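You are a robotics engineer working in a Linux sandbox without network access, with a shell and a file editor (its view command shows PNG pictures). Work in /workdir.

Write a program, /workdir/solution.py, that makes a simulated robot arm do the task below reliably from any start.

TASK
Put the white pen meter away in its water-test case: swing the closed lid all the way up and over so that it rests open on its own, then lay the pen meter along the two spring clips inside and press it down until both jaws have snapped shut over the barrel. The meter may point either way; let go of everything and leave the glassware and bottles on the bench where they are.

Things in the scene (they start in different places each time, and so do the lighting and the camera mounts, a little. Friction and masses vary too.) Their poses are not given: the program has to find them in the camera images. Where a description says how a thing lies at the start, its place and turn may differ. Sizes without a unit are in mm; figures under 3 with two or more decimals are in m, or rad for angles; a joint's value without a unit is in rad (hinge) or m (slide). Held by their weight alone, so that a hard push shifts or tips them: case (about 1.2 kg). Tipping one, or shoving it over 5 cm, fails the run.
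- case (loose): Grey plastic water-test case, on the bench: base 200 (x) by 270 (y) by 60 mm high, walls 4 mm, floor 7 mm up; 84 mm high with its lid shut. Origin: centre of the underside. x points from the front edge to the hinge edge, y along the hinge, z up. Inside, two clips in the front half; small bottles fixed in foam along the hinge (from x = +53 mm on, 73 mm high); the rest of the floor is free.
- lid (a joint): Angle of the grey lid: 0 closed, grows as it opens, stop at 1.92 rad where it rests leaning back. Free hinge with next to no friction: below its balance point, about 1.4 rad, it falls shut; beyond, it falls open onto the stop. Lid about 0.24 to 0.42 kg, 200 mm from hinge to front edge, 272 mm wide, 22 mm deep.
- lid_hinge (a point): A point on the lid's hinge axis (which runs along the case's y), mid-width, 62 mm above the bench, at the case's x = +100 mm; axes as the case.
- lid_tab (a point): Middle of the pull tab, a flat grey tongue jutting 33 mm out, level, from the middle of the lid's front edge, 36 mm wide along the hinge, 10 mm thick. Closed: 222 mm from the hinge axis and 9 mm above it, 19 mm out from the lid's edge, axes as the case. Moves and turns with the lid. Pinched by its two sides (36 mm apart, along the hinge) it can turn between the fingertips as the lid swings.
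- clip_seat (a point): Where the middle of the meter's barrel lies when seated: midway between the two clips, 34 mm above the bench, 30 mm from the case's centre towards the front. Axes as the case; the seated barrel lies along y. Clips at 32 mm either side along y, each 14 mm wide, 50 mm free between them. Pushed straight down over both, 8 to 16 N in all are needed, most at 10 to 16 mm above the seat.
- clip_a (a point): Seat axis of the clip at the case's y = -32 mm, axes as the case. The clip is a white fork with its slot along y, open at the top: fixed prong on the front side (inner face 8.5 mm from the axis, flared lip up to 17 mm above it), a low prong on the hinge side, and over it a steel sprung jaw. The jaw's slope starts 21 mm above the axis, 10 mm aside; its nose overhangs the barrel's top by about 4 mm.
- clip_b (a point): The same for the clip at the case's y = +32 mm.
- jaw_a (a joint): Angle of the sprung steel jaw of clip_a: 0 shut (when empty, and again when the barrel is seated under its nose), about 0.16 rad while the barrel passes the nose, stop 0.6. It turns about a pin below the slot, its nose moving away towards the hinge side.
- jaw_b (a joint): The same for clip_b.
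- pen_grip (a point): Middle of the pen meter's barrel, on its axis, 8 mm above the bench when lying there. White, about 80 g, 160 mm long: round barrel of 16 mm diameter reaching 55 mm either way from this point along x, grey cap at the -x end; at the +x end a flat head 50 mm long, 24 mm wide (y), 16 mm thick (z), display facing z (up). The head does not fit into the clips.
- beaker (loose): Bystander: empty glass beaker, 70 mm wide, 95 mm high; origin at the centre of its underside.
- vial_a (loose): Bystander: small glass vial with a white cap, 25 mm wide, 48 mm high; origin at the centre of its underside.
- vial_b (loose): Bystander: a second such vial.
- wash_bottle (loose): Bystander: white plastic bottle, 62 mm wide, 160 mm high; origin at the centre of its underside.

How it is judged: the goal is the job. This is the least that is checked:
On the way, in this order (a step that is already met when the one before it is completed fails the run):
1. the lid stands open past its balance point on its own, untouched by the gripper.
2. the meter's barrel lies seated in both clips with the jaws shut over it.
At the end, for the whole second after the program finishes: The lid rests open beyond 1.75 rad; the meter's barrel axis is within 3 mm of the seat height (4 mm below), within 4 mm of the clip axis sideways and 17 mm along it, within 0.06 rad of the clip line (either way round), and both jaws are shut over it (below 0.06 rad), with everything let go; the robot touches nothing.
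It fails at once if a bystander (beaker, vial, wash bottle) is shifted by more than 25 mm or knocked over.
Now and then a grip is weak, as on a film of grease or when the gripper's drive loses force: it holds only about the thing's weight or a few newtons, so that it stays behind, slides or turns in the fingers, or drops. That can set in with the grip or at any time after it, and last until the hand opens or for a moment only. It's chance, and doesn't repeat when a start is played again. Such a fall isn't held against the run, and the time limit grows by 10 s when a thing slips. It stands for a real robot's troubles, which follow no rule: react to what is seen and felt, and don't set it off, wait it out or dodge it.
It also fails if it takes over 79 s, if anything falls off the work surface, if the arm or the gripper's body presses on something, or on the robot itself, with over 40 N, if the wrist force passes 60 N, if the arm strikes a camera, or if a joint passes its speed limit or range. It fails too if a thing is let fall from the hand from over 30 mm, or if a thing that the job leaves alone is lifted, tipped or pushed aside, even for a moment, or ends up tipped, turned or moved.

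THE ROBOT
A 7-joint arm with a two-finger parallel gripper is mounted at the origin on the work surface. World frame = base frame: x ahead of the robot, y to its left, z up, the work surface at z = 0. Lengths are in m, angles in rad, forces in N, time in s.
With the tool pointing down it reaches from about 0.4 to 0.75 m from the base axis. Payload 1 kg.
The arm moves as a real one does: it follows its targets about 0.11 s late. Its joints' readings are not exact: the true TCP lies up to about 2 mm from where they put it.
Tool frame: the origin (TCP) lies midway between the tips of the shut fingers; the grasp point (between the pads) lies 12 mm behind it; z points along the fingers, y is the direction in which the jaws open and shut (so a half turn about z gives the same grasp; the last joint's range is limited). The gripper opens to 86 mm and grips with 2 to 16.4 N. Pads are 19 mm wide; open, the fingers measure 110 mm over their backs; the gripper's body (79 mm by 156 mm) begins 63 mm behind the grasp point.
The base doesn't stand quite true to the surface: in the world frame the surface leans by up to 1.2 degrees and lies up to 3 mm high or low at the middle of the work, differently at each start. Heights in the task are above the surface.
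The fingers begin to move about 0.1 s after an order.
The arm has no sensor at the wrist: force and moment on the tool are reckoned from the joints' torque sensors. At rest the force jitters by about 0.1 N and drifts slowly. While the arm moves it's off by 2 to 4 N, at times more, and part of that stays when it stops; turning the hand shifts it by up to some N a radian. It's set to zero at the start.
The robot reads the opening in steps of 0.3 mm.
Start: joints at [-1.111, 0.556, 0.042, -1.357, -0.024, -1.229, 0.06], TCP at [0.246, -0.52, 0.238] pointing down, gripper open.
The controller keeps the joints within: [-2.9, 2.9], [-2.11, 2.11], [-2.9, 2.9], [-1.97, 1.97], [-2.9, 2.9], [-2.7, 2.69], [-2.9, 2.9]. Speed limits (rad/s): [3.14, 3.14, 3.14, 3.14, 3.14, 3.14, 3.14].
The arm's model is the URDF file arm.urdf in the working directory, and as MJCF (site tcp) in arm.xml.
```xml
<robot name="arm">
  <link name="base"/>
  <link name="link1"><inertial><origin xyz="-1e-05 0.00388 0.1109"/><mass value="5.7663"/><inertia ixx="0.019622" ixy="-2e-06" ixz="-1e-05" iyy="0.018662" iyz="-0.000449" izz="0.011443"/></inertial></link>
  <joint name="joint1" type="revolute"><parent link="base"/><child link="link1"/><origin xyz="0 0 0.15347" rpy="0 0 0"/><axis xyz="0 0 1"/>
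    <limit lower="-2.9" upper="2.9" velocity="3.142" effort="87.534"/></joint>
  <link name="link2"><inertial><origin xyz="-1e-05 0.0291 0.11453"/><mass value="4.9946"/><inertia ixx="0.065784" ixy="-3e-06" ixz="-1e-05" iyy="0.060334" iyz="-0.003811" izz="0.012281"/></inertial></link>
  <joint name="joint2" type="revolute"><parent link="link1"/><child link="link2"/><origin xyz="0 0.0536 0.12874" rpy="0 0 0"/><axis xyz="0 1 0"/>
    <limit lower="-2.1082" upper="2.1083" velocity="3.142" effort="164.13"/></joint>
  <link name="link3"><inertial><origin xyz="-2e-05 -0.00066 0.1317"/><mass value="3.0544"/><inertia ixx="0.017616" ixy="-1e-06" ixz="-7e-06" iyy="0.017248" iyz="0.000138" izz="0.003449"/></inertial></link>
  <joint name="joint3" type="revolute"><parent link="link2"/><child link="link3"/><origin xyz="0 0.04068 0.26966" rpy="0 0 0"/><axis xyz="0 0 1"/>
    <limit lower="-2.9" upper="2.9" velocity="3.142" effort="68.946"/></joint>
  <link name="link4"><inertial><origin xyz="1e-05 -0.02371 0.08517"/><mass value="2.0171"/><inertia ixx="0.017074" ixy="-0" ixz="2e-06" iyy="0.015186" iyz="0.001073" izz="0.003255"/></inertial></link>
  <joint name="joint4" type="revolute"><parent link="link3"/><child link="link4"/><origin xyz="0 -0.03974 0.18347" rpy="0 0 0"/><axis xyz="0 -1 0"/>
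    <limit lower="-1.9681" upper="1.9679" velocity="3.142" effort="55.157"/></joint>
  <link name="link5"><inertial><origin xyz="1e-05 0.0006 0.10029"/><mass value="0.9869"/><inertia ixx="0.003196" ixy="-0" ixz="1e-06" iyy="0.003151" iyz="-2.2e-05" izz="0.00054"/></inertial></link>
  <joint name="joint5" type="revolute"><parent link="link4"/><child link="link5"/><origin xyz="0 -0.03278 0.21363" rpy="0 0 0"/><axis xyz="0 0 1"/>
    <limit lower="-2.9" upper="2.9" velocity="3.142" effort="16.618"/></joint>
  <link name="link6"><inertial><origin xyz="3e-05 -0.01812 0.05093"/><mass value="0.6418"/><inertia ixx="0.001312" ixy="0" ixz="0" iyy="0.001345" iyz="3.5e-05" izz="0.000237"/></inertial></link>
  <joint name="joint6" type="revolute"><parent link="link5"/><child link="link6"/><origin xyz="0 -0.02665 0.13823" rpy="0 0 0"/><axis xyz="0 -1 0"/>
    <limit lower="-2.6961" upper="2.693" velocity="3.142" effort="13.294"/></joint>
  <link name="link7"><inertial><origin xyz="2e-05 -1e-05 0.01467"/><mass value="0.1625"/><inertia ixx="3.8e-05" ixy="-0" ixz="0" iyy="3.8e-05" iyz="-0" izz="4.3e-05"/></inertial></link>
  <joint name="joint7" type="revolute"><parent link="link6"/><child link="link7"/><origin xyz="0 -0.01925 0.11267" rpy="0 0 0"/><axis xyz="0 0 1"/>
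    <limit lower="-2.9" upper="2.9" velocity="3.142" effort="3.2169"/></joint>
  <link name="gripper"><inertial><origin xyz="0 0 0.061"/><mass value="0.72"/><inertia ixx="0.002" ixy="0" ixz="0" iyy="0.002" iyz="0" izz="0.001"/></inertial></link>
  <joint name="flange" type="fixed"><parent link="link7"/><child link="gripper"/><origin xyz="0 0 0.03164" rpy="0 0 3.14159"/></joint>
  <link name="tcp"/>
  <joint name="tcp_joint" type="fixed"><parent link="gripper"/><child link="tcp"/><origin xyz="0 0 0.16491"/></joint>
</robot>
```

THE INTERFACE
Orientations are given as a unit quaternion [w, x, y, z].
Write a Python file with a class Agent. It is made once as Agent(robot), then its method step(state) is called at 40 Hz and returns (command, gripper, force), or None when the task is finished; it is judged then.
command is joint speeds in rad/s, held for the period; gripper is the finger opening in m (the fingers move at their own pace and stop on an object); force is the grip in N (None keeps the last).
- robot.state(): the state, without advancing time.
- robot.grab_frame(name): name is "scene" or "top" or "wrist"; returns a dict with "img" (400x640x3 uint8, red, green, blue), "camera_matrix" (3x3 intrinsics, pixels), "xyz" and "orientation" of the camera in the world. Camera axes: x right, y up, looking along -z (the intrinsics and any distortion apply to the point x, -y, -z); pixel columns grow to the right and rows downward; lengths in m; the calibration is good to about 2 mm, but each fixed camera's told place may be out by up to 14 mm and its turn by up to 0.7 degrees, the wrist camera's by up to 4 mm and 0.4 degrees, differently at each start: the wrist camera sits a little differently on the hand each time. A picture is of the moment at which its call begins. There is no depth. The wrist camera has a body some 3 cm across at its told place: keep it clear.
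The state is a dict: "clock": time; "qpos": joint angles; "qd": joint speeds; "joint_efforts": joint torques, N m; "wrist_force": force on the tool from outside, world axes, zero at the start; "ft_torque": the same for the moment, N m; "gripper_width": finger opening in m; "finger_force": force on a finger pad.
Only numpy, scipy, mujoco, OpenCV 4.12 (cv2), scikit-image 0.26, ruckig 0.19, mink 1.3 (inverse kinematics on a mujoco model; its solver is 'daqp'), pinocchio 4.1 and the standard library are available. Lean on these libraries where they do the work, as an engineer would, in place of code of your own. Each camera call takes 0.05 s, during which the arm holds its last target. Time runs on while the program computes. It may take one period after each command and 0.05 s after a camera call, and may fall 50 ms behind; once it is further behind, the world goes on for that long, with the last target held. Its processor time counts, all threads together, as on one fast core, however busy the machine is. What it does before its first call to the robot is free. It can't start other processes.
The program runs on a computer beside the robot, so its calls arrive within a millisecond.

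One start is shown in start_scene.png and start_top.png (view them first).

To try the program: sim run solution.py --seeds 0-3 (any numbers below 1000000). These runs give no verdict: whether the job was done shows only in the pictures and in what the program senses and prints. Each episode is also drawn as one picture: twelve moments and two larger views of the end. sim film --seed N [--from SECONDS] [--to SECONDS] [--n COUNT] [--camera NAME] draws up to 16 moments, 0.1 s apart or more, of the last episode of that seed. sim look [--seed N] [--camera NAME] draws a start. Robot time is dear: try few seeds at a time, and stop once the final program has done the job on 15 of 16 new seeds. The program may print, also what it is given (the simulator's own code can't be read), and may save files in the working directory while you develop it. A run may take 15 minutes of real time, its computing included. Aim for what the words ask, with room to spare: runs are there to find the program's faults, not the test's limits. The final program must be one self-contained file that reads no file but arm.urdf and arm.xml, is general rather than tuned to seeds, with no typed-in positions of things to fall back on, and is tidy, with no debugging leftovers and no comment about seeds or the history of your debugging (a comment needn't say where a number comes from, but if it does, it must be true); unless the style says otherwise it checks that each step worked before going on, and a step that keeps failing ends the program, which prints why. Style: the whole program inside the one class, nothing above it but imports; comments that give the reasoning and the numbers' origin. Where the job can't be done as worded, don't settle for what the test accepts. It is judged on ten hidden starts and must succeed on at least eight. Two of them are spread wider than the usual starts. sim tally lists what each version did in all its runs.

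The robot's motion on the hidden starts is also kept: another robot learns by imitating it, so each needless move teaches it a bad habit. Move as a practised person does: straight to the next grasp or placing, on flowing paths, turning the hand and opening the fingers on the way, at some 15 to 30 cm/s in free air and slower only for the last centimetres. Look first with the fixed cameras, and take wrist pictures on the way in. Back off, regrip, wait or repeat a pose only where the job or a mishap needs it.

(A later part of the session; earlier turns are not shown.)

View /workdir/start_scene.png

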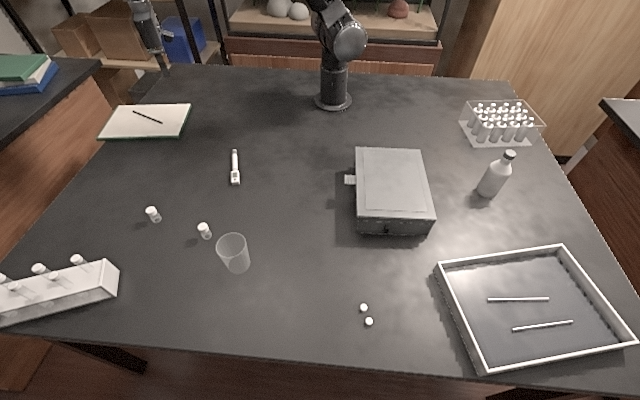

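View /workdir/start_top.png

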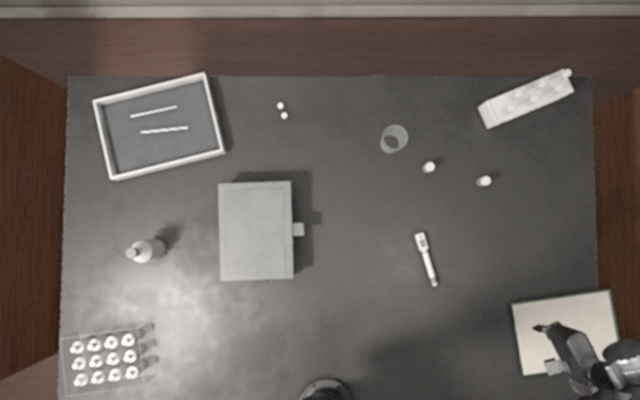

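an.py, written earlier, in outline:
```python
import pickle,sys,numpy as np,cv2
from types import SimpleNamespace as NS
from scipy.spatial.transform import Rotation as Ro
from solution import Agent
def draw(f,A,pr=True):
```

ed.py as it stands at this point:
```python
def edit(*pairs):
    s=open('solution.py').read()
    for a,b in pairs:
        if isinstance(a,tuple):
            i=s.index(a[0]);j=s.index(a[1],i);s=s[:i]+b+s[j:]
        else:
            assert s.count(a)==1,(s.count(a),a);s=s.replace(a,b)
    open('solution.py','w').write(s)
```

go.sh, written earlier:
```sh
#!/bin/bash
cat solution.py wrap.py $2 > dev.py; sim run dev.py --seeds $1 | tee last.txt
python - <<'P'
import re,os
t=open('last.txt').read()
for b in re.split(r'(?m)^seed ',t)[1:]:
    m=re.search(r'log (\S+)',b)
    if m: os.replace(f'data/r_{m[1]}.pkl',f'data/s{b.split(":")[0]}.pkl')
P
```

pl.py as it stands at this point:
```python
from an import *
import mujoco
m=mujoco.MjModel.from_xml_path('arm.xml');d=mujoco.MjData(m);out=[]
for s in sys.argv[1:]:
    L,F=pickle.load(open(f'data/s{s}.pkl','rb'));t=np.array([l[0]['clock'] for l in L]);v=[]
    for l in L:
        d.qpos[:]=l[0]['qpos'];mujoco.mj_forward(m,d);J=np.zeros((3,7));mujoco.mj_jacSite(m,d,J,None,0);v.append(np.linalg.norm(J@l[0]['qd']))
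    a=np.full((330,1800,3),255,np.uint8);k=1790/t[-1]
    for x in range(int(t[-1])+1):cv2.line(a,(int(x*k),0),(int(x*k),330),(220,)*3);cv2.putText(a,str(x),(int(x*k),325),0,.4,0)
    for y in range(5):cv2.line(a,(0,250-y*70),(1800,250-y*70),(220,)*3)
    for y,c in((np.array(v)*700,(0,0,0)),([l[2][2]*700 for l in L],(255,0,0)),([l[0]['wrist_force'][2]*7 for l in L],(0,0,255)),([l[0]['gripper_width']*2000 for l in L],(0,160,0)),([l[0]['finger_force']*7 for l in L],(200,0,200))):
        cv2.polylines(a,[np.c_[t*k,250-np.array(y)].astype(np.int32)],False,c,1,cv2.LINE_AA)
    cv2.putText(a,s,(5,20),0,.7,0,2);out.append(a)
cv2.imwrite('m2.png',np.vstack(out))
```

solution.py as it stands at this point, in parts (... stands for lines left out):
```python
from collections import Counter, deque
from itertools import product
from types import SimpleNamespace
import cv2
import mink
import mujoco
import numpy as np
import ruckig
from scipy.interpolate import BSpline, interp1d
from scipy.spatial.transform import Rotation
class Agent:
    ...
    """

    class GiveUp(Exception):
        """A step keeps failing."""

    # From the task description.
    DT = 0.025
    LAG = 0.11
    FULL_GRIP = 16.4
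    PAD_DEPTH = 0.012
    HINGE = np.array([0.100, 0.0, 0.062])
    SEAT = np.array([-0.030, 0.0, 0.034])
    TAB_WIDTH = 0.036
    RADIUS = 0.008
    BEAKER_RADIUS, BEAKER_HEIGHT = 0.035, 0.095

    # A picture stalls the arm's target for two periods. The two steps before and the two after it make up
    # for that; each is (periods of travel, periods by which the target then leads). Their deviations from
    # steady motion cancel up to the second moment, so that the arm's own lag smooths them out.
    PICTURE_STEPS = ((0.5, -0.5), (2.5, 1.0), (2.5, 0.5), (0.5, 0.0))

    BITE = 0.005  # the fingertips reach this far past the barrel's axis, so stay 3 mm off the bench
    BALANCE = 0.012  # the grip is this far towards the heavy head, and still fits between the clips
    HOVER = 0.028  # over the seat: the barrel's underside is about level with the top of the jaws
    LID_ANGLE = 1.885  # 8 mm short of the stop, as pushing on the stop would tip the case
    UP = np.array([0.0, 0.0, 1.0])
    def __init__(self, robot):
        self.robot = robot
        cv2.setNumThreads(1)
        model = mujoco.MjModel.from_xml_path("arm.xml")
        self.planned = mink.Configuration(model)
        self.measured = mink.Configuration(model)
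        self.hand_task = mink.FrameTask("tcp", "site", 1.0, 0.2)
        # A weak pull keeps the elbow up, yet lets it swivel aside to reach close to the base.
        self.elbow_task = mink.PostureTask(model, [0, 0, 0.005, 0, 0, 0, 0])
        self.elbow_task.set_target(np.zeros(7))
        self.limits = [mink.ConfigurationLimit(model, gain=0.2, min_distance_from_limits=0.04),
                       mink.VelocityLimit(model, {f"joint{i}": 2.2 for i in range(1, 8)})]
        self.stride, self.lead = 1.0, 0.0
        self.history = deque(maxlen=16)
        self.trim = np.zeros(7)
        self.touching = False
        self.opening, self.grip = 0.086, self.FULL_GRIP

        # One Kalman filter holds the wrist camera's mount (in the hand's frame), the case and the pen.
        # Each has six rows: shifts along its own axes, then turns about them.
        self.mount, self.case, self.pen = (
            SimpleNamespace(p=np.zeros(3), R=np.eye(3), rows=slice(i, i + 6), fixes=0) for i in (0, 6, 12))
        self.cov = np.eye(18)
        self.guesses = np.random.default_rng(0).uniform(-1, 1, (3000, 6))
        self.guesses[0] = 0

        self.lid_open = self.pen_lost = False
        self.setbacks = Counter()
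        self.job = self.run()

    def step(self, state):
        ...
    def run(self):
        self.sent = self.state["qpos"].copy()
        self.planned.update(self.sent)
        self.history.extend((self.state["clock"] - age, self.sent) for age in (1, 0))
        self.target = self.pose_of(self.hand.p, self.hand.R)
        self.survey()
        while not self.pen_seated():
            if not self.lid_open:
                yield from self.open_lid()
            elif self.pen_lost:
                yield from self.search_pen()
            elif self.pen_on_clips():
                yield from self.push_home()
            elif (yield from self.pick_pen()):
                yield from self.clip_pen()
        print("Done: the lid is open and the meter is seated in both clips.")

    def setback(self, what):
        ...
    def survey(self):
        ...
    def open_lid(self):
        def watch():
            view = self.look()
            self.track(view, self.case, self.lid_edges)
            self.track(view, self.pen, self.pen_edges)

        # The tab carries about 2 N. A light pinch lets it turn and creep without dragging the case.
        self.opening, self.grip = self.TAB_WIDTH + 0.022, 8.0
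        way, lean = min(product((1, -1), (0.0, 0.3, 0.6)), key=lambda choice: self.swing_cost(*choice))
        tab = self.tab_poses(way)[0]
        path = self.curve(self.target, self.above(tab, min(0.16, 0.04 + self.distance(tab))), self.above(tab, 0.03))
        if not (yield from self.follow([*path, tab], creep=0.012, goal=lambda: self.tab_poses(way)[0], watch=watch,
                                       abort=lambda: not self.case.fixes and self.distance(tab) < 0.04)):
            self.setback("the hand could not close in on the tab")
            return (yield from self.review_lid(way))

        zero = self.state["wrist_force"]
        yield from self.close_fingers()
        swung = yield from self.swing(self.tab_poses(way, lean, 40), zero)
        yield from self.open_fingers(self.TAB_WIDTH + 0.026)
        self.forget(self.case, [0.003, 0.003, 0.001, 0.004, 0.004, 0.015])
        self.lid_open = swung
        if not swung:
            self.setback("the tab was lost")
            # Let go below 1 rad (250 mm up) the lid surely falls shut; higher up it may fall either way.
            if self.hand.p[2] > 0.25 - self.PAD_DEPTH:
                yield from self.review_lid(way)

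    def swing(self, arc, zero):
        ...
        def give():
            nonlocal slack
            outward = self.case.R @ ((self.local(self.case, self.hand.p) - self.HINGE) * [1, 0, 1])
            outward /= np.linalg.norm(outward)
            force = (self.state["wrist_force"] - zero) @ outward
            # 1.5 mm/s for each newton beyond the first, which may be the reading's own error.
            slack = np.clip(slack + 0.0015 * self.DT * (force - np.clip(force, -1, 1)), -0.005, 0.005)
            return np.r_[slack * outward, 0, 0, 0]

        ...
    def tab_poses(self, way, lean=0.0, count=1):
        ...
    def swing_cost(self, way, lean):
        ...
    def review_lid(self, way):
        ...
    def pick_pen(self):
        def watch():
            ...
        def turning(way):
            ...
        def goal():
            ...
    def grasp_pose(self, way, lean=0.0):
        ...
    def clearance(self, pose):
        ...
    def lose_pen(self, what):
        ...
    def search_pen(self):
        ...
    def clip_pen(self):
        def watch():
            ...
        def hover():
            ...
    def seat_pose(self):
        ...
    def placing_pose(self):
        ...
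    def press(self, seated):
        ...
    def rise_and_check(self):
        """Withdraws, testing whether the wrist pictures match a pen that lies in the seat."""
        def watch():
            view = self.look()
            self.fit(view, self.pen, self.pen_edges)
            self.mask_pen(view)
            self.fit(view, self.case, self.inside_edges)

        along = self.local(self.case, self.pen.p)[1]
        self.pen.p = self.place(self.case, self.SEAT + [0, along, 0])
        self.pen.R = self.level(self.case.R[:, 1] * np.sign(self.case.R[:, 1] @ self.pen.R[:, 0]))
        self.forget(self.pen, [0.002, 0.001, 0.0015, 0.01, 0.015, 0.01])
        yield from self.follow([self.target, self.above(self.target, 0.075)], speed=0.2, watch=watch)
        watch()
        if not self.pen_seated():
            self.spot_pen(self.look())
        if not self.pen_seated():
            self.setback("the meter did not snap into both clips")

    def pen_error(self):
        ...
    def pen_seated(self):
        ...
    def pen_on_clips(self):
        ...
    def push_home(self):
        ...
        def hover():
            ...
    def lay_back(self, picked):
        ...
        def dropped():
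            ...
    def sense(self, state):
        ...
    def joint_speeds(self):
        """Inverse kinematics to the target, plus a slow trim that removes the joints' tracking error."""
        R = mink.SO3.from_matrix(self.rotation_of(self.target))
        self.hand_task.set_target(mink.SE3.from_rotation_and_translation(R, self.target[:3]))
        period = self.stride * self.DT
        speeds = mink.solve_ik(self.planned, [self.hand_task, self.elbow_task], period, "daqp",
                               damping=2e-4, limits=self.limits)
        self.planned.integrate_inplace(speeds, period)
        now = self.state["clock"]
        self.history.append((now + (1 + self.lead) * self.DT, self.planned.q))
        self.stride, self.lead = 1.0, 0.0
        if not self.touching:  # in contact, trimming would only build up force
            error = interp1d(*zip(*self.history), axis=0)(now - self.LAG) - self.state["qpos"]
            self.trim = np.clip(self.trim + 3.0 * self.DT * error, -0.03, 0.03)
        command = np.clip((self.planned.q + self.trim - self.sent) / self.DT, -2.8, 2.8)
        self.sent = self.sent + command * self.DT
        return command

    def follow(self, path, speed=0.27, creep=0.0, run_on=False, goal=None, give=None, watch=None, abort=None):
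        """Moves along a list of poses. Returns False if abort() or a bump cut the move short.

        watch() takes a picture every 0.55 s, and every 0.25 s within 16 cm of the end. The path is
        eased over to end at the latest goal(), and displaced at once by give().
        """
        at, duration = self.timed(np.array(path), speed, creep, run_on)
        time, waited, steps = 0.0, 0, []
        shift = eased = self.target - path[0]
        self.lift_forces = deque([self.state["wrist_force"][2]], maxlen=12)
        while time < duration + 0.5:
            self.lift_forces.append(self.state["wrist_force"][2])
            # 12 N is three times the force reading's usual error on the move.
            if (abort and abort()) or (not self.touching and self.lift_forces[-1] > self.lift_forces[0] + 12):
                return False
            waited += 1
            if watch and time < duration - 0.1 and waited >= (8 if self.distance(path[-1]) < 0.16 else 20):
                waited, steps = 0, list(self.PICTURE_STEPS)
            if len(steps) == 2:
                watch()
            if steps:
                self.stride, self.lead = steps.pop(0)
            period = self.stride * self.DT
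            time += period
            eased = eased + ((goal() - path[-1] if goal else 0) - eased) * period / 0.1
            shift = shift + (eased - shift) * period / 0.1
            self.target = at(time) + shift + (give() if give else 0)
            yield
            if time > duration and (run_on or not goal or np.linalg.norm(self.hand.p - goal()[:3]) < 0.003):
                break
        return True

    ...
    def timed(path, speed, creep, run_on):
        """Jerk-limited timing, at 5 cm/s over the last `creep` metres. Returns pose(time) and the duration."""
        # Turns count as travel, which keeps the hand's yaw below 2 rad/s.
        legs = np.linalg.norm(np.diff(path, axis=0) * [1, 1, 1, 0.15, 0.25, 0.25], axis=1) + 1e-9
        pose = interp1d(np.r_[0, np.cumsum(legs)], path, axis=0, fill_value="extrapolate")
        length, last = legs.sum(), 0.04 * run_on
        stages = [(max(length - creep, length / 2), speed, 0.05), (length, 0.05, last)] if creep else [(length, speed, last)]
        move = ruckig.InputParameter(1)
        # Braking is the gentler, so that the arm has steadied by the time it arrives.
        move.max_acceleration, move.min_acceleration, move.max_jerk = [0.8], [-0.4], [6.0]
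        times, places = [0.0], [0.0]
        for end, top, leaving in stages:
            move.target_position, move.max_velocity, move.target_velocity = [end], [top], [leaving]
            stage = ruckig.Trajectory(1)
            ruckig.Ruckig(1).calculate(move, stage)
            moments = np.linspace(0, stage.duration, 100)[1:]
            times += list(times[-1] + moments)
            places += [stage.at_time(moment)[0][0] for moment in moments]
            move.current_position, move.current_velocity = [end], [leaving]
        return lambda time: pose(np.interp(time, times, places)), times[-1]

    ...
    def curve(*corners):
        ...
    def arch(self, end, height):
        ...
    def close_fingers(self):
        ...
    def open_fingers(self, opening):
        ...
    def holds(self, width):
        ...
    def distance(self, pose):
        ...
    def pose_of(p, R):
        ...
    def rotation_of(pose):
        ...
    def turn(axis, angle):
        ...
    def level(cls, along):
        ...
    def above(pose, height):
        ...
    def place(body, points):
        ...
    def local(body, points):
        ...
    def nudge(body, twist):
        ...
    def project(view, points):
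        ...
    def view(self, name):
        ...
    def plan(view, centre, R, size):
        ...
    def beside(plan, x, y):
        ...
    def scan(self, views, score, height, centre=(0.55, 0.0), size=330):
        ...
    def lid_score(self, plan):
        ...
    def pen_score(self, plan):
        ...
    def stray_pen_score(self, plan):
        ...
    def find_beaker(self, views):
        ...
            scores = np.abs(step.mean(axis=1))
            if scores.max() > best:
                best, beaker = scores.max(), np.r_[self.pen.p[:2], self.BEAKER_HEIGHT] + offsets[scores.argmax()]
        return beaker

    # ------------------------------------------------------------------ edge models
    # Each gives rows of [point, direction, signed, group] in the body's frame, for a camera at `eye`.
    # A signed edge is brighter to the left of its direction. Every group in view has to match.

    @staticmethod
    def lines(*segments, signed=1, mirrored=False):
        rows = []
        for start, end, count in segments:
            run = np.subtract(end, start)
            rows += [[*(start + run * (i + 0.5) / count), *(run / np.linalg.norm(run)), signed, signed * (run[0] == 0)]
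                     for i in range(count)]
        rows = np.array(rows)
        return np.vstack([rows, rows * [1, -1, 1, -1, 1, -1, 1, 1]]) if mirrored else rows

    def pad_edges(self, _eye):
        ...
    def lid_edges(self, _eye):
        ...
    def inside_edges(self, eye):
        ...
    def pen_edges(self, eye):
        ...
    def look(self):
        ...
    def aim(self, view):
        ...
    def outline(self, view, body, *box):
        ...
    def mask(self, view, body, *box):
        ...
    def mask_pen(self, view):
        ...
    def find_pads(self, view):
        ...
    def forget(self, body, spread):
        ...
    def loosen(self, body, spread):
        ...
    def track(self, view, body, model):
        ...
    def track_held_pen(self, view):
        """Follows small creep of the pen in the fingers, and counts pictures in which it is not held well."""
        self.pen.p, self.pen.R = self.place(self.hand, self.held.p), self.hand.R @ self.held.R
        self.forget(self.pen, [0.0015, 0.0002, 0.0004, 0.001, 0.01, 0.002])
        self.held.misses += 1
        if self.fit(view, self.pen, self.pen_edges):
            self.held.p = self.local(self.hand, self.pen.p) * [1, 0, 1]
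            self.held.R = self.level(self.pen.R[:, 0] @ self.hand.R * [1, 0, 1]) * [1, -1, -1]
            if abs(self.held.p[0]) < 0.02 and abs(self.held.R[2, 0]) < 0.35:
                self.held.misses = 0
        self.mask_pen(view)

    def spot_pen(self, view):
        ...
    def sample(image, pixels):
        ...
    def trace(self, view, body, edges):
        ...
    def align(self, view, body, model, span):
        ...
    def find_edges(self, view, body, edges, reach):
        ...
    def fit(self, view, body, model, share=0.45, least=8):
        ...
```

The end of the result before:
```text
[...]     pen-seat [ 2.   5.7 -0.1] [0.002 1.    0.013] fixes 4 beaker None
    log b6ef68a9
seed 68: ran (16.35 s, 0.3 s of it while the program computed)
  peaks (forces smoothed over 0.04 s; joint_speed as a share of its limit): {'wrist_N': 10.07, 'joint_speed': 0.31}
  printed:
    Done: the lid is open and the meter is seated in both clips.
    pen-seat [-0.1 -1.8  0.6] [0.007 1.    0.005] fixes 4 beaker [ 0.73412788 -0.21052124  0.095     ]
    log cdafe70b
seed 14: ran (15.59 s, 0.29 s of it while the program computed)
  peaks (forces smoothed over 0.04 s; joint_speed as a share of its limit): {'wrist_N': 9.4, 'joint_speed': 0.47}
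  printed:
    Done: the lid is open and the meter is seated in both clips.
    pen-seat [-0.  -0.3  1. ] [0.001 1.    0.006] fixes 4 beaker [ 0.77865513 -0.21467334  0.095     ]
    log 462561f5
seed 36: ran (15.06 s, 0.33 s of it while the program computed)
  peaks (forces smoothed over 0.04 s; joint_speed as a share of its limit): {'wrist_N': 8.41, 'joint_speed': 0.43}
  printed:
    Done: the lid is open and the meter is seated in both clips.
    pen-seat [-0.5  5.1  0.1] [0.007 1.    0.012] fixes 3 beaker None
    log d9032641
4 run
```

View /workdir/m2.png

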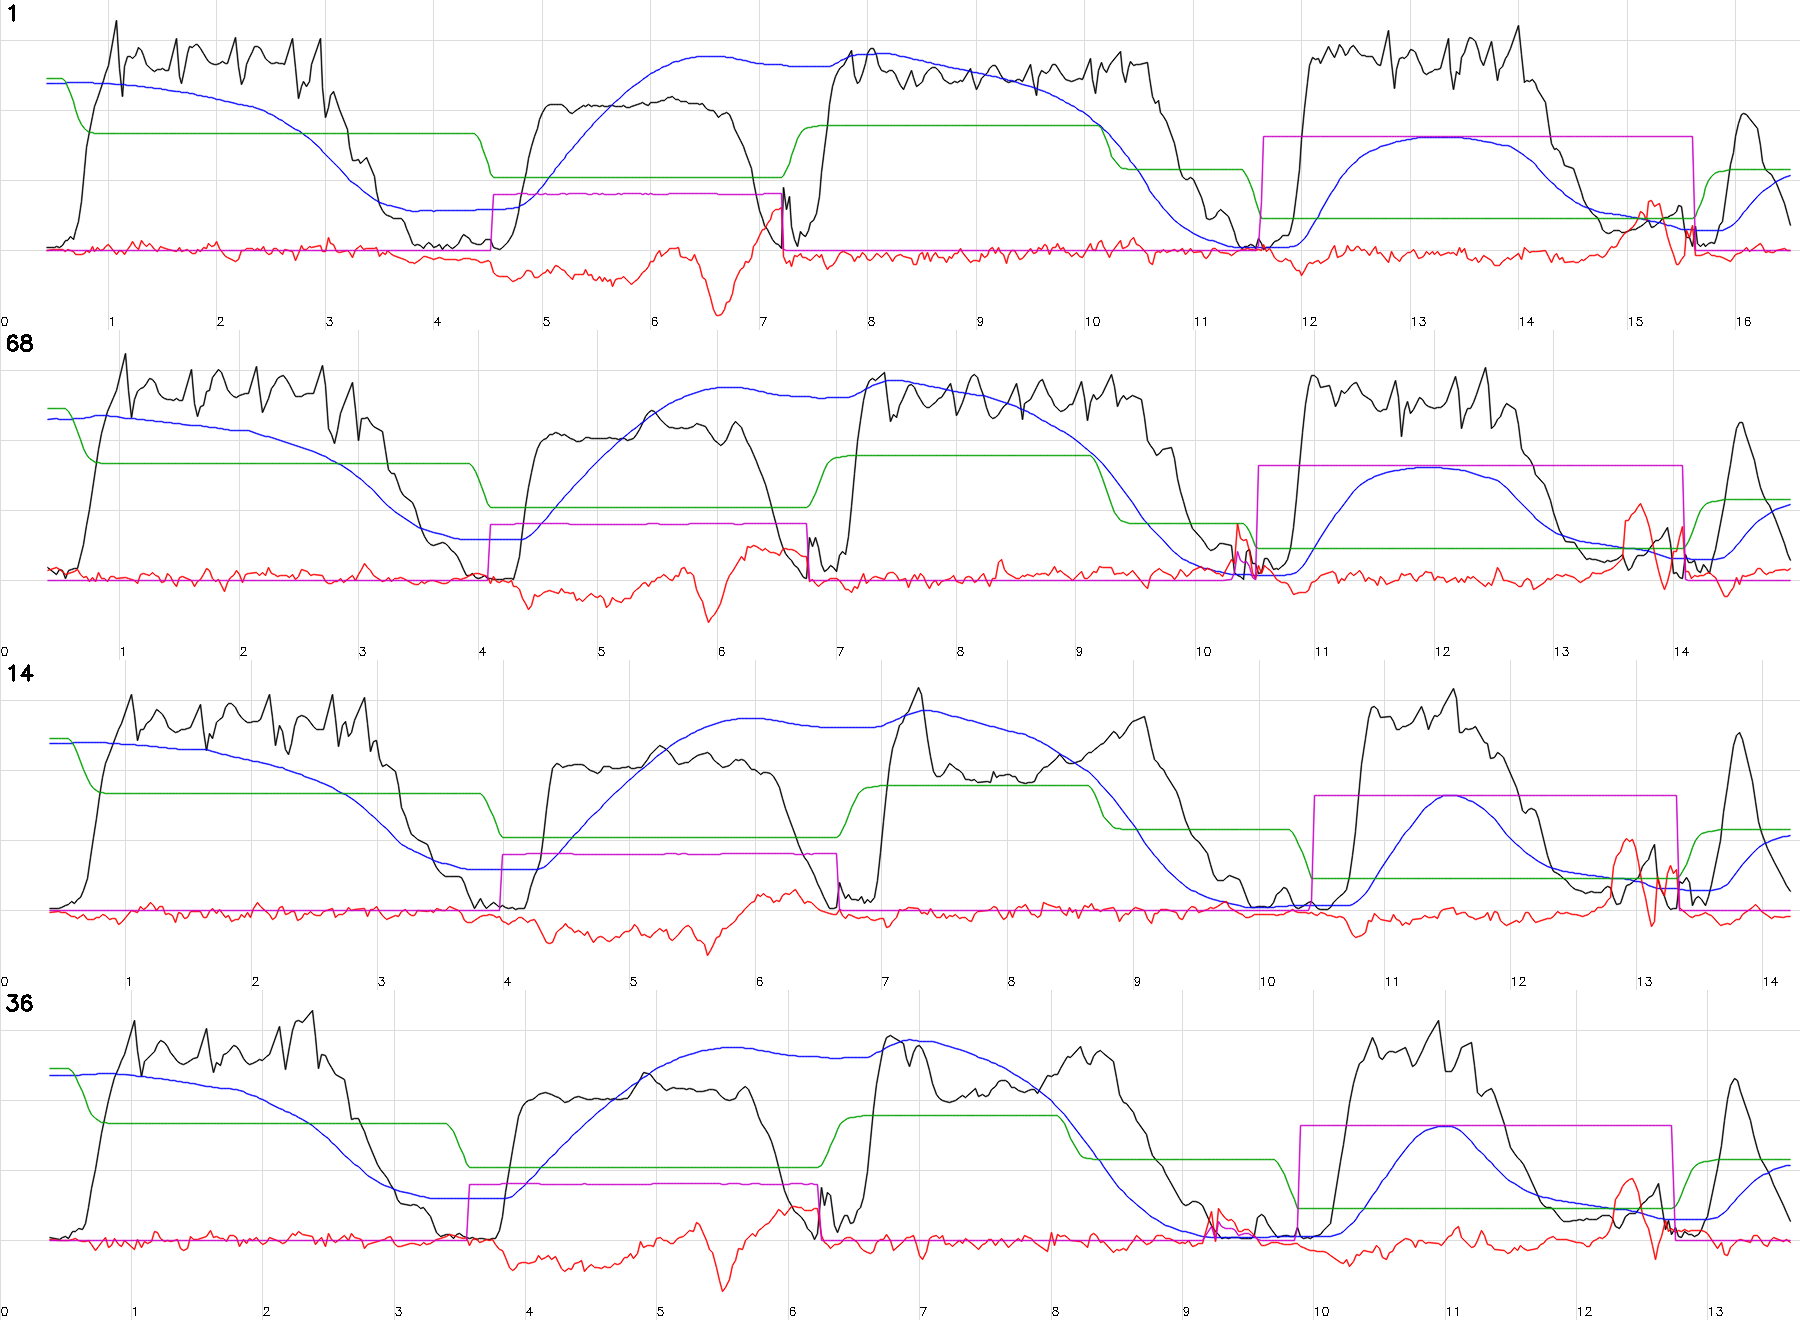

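```bash
cd /workdir; cat > t14.py <<'E'
from an import *
from scipy.interpolate import interp1d
out=[]
for s in sys.argv[1:]:
    L,F=pickle.load(open(f'data/s{s}.pkl','rb'));t=np.array([l[0]['clock'] for l in L]);Q=np.array([l[0]['qpos'] for l in L]);V=np.array([l[0]['qd'] for l in L]);C=F[0]['st']['qpos']+np.cumsum([l[4][0] for l in L],0)*.025
    T=np.arange(0,t[-1],.001);S=interp1d(np.c_[t[2:]-.0249,t[2:]].ravel(),np.stack([C[:-2],C[1:-1]],1).reshape(-1,7),axis=0,bounds_error=False,fill_value=(C[0],C[-1]))(T-.022)
    from scipy.signal import lfilter
    S=C[0]+lfilter([1/83],[1,-82/83],S-C[0],axis=0);e=interp1d(T,S,axis=0,fill_value='extrapolate')(t)-Q;tr=np.array([l[3] for l in L])
    for j in (0,1,2,3):
        a=np.full((200,1800,3),255,np.uint8);k=1790/t[-1];o=np.median(e[:,j])
        for x in range(int(t[-1])+1):cv2.line(a,(int(x*k),0),(int(x*k),330),(220,)*3);cv2.putText(a,str(x),(int(x*k),195),0,.4,0)
        for y in (50,100,150):cv2.line(a,(0,y),(1800,y),(220,)*3)
        for y,c in(((e[:,j]-o)*1e4,(0,0,0)),(V[:,j]*150,(255,0,0)),((tr[:,j]-o)*1e4,(0,0,255))):cv2.polylines(a,[np.c_[t*k,100-y].astype(np.int32)],False,c,1,cv2.LINE_AA)
        cv2.putText(a,f'{s} j{j+1} {o*1e3:.1f}',(5,20),0,.6,0,2);out.append(a)
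cv2.imwrite('m2.png',np.vstack(out))
E
python t14.py 1 36; python an.py 1 l 3.5 4.6 3; python an.py 36 l 8.9 9.9 3;python an.py 68 l 10 10.7 2; python an.py 1 f 14 17 | cut -c1-250
```

View /workdir/m2.png

```text
3.50 [491.1  12.8  68.3] err [0.9 1.6 0.3] F [ 0.4  1.  -0.9] w 58.0 ff 0.0
3.58 [490.9  12.7  64.3] err [1.  1.6 3.7] F [ 1.2  1.5 -0.1] w 58.0 ff 0.0
3.70 [490.5  13.3  58.6] err [1.4 1.1 3.9] F [ 0.5  0.9 -1.3] w 58.0 ff 0.0
3.77 [489.7  13.5  56. ] err [2.2 0.7 2.6] F [ 0.2  1.8 -1.9] w 58.0 ff 0.0
3.85 [489.9  13.4  55.6] err [2.  0.8 2.9] F [ 0.2  1.8 -1.6] w 58.0 ff 0.0
3.92 [490.   13.5  55.9] err [2.  0.7 2.6] F [ 0.2  1.7 -0.9] w 58.0 ff 0.0
4.00 [489.5  13.7  55.7] err [2.4 0.5 2.9] F [-0.3  1.7 -1.3] w 58.0 ff 0.0
4.08 [489.7  13.8  56. ] err [2.2 0.4 2.6] F [-0.1  1.9 -1.3] w 58.0 ff 0.0
4.15 [489.3  13.9  55.8] err [2.7 0.3 2.8] F [-0.3  1.8 -1.4] w 58.0 ff 0.0
4.22 [489.5  13.9  56. ] err [2.5 0.3 2.6] F [-0.3  1.6 -1.5] w 58.0 ff 0.0
4.30 [490.7  14.   56.5] err [1.3 0.1 2.1] F [-0.5  1.8 -1.1] w 58.0 ff 0.0
4.38 [491.5  14.1  57.1] err [0.4 0.1 1.5] F [-1.1  1.8 -1.4] w 58.0 ff 0.0
4.45 [491.9  14.2  57.4] err [ 0.1 -0.   1.2] F [-1.2  1.4 -1.8] w 50.6 ff 0.0
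4.53 [492.4  14.1  58.2] err [-0.4  0.   0.4] F [-1.   1.2 -1.8] w 38.2 ff 0.0
4.60 [492.5  14.2  58.4] err [-0.5  0.   0.2] F [-0.7  1.  -3.7] w 36.0 ff 8.0
8.90 [ 520.1 -183.9   19.1] err [ 2.7 -0.   2.8] F [0.1 0.6 0.2] w 40.0 ff 0.0
9.03 [ 519.  -184.5   11.5] err [3.8 0.6 0.5] F [-0.3  1.2 -0.5] w 40.0 ff 0.0
9.10 [ 519.6 -183.7    7.8] err [ 3.3 -0.3  3.5] F [ 0.3  1.8 -0.8] w 40.0 ff 0.0
9.22 [ 519.2 -182.     3.4] err [ 3.7 -2.   3.2] F [-1.2  2.3  4. ] w 40.0 ff 2.0
9.30 [ 520.  -182.1    3.4] err [ 2.9 -1.8  2.3] F [0.8 2.1 3.9] w 40.0 ff 1.9
9.38 [ 520.  -182.1    3.4] err [ 2.9 -1.8  2.3] F [1.  2.  2.9] w 40.0 ff 1.6
9.45 [ 520.1 -182.1    3.4] err [ 2.9 -1.8  2.3] F [0.6 2.1 1.3] w 40.0 ff 0.8
9.53 [ 520.1 -182.1    3.4] err [ 2.8 -1.8  2.3] F [-0.1  2.3  1. ] w 40.0 ff 0.6
9.60 [ 521.5 -182.5    3.6] err [ 1.4 -1.4  2.1] F [ 0.7  2.  -0.8] w 40.0 ff 0.0
9.68 [ 523.2 -183.     4.5] err [-0.3 -0.9  1.2] F [ 0.8  2.  -0.3] w 40.0 ff 0.0
9.75 [ 523.5 -183.2    4.7] err [-0.6 -0.7  1. ] F [ 0.7  1.7 -0.5] w 36.0 ff 0.0
9.82 [ 523.3 -183.3    4.8] err [-0.3 -0.6  0.9] F [ 0.5  1.9 -0.6] w 24.6 ff 0.0
9.90 [ 523.5 -183.4    4.9] err [-0.6 -0.5  0.8] F [ 0.7  1.6 -1. ] w 15.6 ff 16.4
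10.05 [ 627.7 -253.4   18.3] err [-0.4 -2.1  3.4] F [1.1 0.4 1.9] w 28.1 ff 0.0
10.10 [ 627.7 -252.4   15.9] err [-0.3 -3.1 -0.2] F [0.6 0.2 1.6] w 28.1 ff 0.0
10.15 [ 628.1 -252.3   13.8] err [-0.6 -3.3  1.5] F [ 1.  -0.5  1.2] w 28.1 ff 0.0
10.20 [ 627.7 -252.3   11.6] err [-0.2 -3.4  2.3] F [ 0.7 -0.6  0.9] w 28.1 ff 0.0
10.30 [ 626.9 -252.7    8.4] err [ 0.5 -3.   1.6] F [-1.3  0.8  2.9] w 28.1 ff 0.1
10.35 [ 627.5 -253.5    8.1] err [ 0.  -2.   0.3] F [-0.5 -0.1  8.1] w 28.1 ff 4.1
10.40 [ 627.4 -253.6    8.2] err [ 0.1 -2.   0.3] F [-0.5  0.6  5.6] w 28.1 ff 2.5
10.45 [ 626.3 -254.7    7.5] err [ 1.2 -0.9  0.9] F [-1.9 -1.9  4.1] w 24.1 ff 1.9
10.50 [ 625.9 -255.2    6.6] err [ 1.6 -0.4  1.9] F [ 1.1 -0.4  0.1] w 16.7 ff 0.1
10.55 [ 626.3 -255.     6.5] err [ 1.2 -0.6  2. ] F [ 1.  -1.   0.9] w 15.6 ff 16.3
10.60 [ 627.2 -254.1    6.6] err [ 0.3 -1.5  1.9] F [ 0.9 -0.8  1.6] w 15.6 ff 16.3
10.65 [ 627.8 -253.     6.5] err [-0.3 -2.6  1.9] F [ 0.6 -0.9  0.7] w 15.6 ff 16.3
10.70 [ 627.4 -252.4    6.7] err [ 0.1 -3.2  2.2] F [ 0.5 -0.2 -0.1] w 15.6 ff 16.3
26 14.18 wrist z118 m[  82.1    6.3 -144. ] | pen NO 4/14,4/6,6/6 [463.2  88.8 123.9] [16.1  0.4  0.3] | case ok 7/7,15/15 [455.4 133.2   0.8] [105.6  -0.2   0.8]
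27 14.43 wrist z80 m[  82.1    6.4 -144. ] | pen ok 7/14,6/6,6/6 [461.  104.2  85.8] [15.5  0.8  0.3] | case ok 9/9,24/24 [455.5 133.3   1.1] [105.6  -0.2   0.8]
28 15.88 wrist z28 m[  82.     6.4 -144. ] | pad ok 14/18 | pen ok 18/26,6/6,6/6 [457.8 104.7  34.9] [15.5  1.4  0.1] | case NO 9/10,0/23 [455.5 133.3   1.1] [105.6  -0.2   0.8]
29 16.12 wrist z63 m[  82.     6.4 -144. ] | pad ok 14/18 | pen ok 15/26,6/6,6/6 [457.9 104.8  35. ] [15.5  1.5  0. ] | case NO 10/11,0/28 [455.4 133.3   1.1] [105.6  -0.1   0.8]
30 16.38 wrist z98 m[  82.1    6.3 -144. ] | pad ok 15/18 | pen ok 17/26,6/6,6/6 [457.9 104.8  35. ] [15.5  1.5  0. ] | case NO 10/11,0/30 [455.4 133.2   1.1] [105.6  -0.1   0.8]
31 16.52 wrist z107 m[  82.1    6.3 -144. ] | pad ok 16/18 | pen ok 16/26,6/6,6/6 [457.9 104.8  35. ] [15.5  1.6 -0. ] | case NO 10/11,0/32 [455.4 133.2   1.1] [105.6  -0.1   0.8]
```

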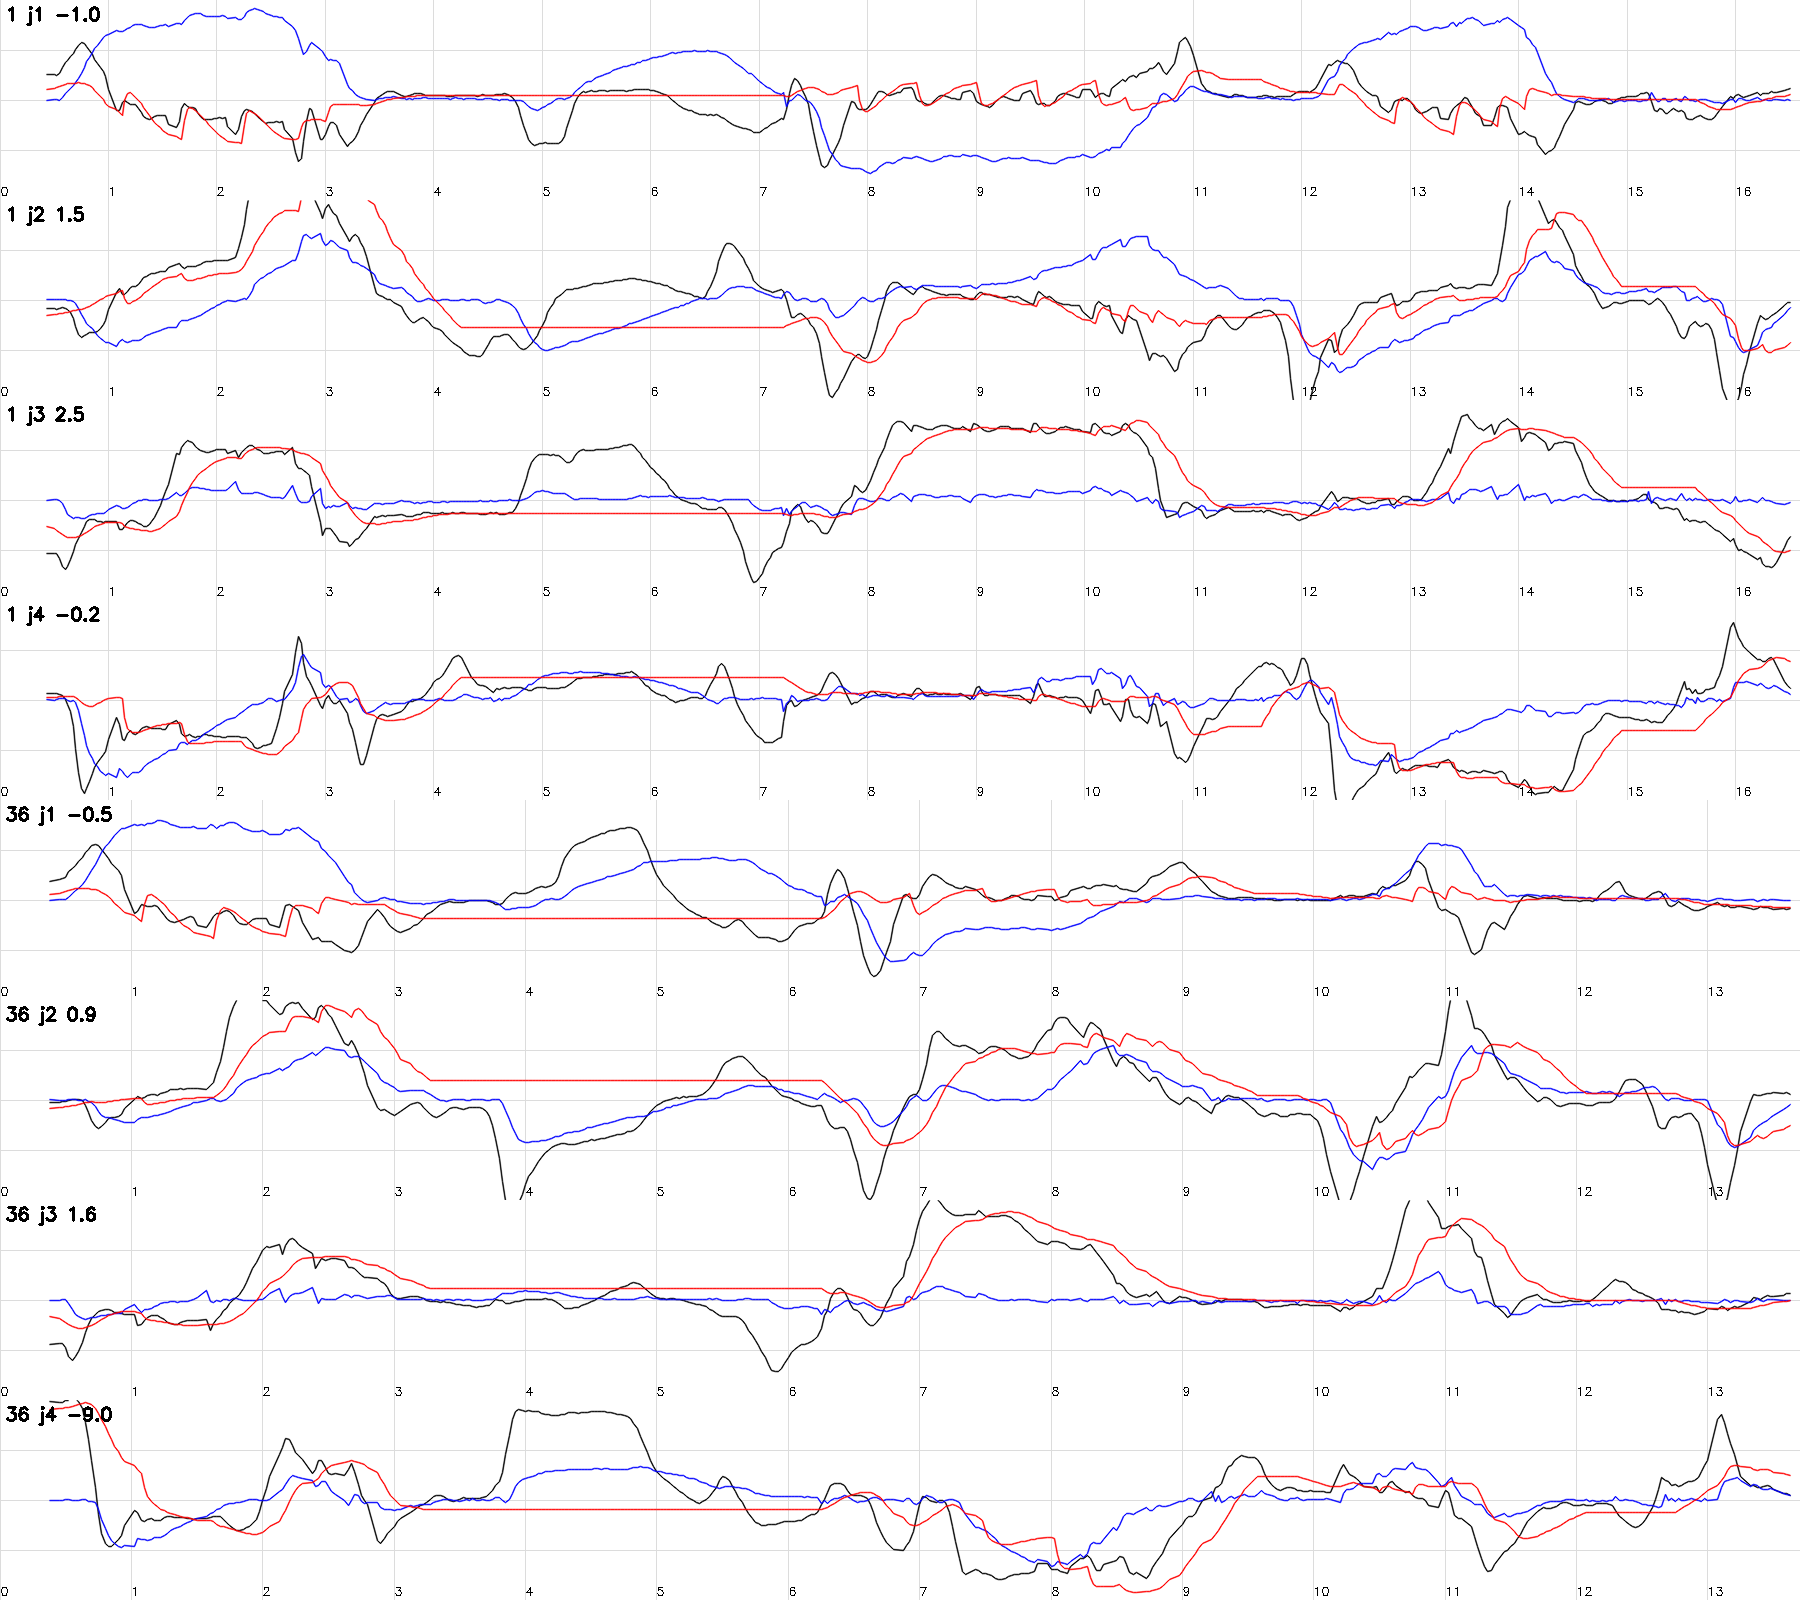

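```bash
cd /workdir; python - <<'E'
from ed import edit
edit(
(("    # A picture stalls","    BITE ="),'''    # A picture stalls the arm's target for two periods. The two steps before it and the two after it make
    # up for that with these periods' worth of travel. The deviations from steady motion then cancel up to
    # their second moment, so that the arm's own lag smooths them out.
    PICTURE_STRIDES = (0.5, 2.5, 2.5, 0.5)

'''),
("    LAG = 0.11\n","    START = np.array([-1.111, 0.556, 0.042, -1.357, -0.024, -1.229, 0.06])\n"),
("        self.stride, self.lead = 1.0, 0.0\n        self.history = deque(maxlen=16)\n        self.trim = np.zeros(7)\n","        self.stride = 1.0\n"),
('''        self.history.extend((self.state["clock"] - age, self.sent) for age in (1, 0))
''','''        # The controller adds the speeds to its start target, from which the arm may have sagged at first.
        self.trim = np.clip(self.sent - self.START, -0.03, 0.03)
'''),
(('        now = self.state["clock"]\n',"        command = np.clip"),'''        self.stride = 1.0
        if not self.touching and np.abs([speeds, self.state["qd"]]).max() < 0.02:
            self.trim = np.clip(self.trim + 2.0 * self.DT * (self.planned.q - self.state["qpos"]), -0.03, 0.03)
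'''),
("plus a slow trim that removes the joints' tracking error.","plus a trim for any error that is left at rest in free air."),
("list(self.PICTURE_STEPS)","list(self.PICTURE_STRIDES)"),
("self.stride, self.lead = steps.pop(0)","self.stride = steps.pop(0)"),
('''            force = (self.state["wrist_force"] - zero) @ outward
''','''            # It aims to bear down on the upright lid with 2 N, which is safer than pulling.
            force = (self.state["wrist_force"] - zero - 2 * self.UP) @ outward
'''),
("self.TAB_WIDTH + 0.022, 8.0","self.TAB_WIDTH + 0.022, 7.0"),
('''            rows += [[*(start + run * (i + 0.5) / count), *(run / np.linalg.norm(run)), signed, signed * (run[0] == 0)]
''','''            group = signed * (1 if run[0] else 2)
            rows += [[*(start + run * (i + 0.5) / count), *(run / np.linalg.norm(run)), signed, group]
'''),
("Every group in view has to match.","Groups 1 and 2 pin a body down\n    # between them, so each has to match if in view; group 0 only counts towards the total."),
('''        if self.fit(view, self.pen, self.pen_edges):
            self.held.p''','''        if self.fit(view, self.pen, self.pen_edges, share=0.3):  # its sides vanish over the white plate
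            self.held.p'''),
("        self.forget(self.pen, [0.002, 0.001, 0.0015, 0.01, 0.015, 0.01])\n","        self.forget(self.pen, [0.002, 0.0015, 0.0015, 0.01, 0.015, 0.01])\n        self.loosen(self.case, [0.0015, 0.0015, 0, 0, 0, 0.005])  # pressing may have nudged it\n"),
)
E
./go.sh 36,75,60,38 | grep -v drawn; python pl.py 36 75 60 38
```

View /workdir/m2.png

```text
seed 36: ran (14.69 s, 0.32 s of it while the program computed)
  peaks (forces smoothed over 0.04 s; joint_speed as a share of its limit): {'wrist_N': 8.49, 'joint_speed': 0.43}
  printed:
    Done: the lid is open and the meter is seated in both clips.
    pen-seat [-0.3  4.1 -0.1] [0.008 1.    0.016] fixes 4 beaker None
    log d353c6d0
seed 75: ran (19.93 s, 0.53 s of it while the program computed)
  peaks (forces smoothed over 0.04 s; joint_speed as a share of its limit): {'wrist_N': 10.6, 'joint_speed': 0.45}
  printed:
    At 15.5 s the meter did not snap into both clips.
    Done: the lid is open and the meter is seated in both clips.
    pen-seat [-0.2  2.4  0.2] [0.001 1.    0.019] fixes 4 beaker [ 0.7167366 -0.2256111  0.095    ]
    log 822c34e0
seed 60: ran (22.1 s, 0.68 s of it while the program computed)
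  peaks (forces smoothed over 0.04 s; joint_speed as a share of its limit): {'wrist_N': 9.34, 'joint_speed': 0.23}
  printed:
    At 14.4 s the meter did not snap into both clips.
    At 17.5 s the meter did not snap into both clips.
    Done: the lid is open and the meter is seated in both clips.
    pen-seat [-0.6  1.8  0.1] [0.01  1.    0.029] fixes 4 beaker None
    log 49466a2f
seed 38: ran (21.62 s, 0.52 s of it while the program computed)
  peaks (forces smoothed over 0.04 s; joint_speed as a share of its limit): {'wrist_N': 9.02, 'joint_speed': 0.34}
  printed:
    At 17.2 s the meter did not snap into both clips.
    Done: the lid is open and the meter is seated in both clips.
    pen-seat [0.3 2.4 0. ] [0.006 1.    0.014] fixes 4 beaker None
    log 3a8a6d1c
4 run
```

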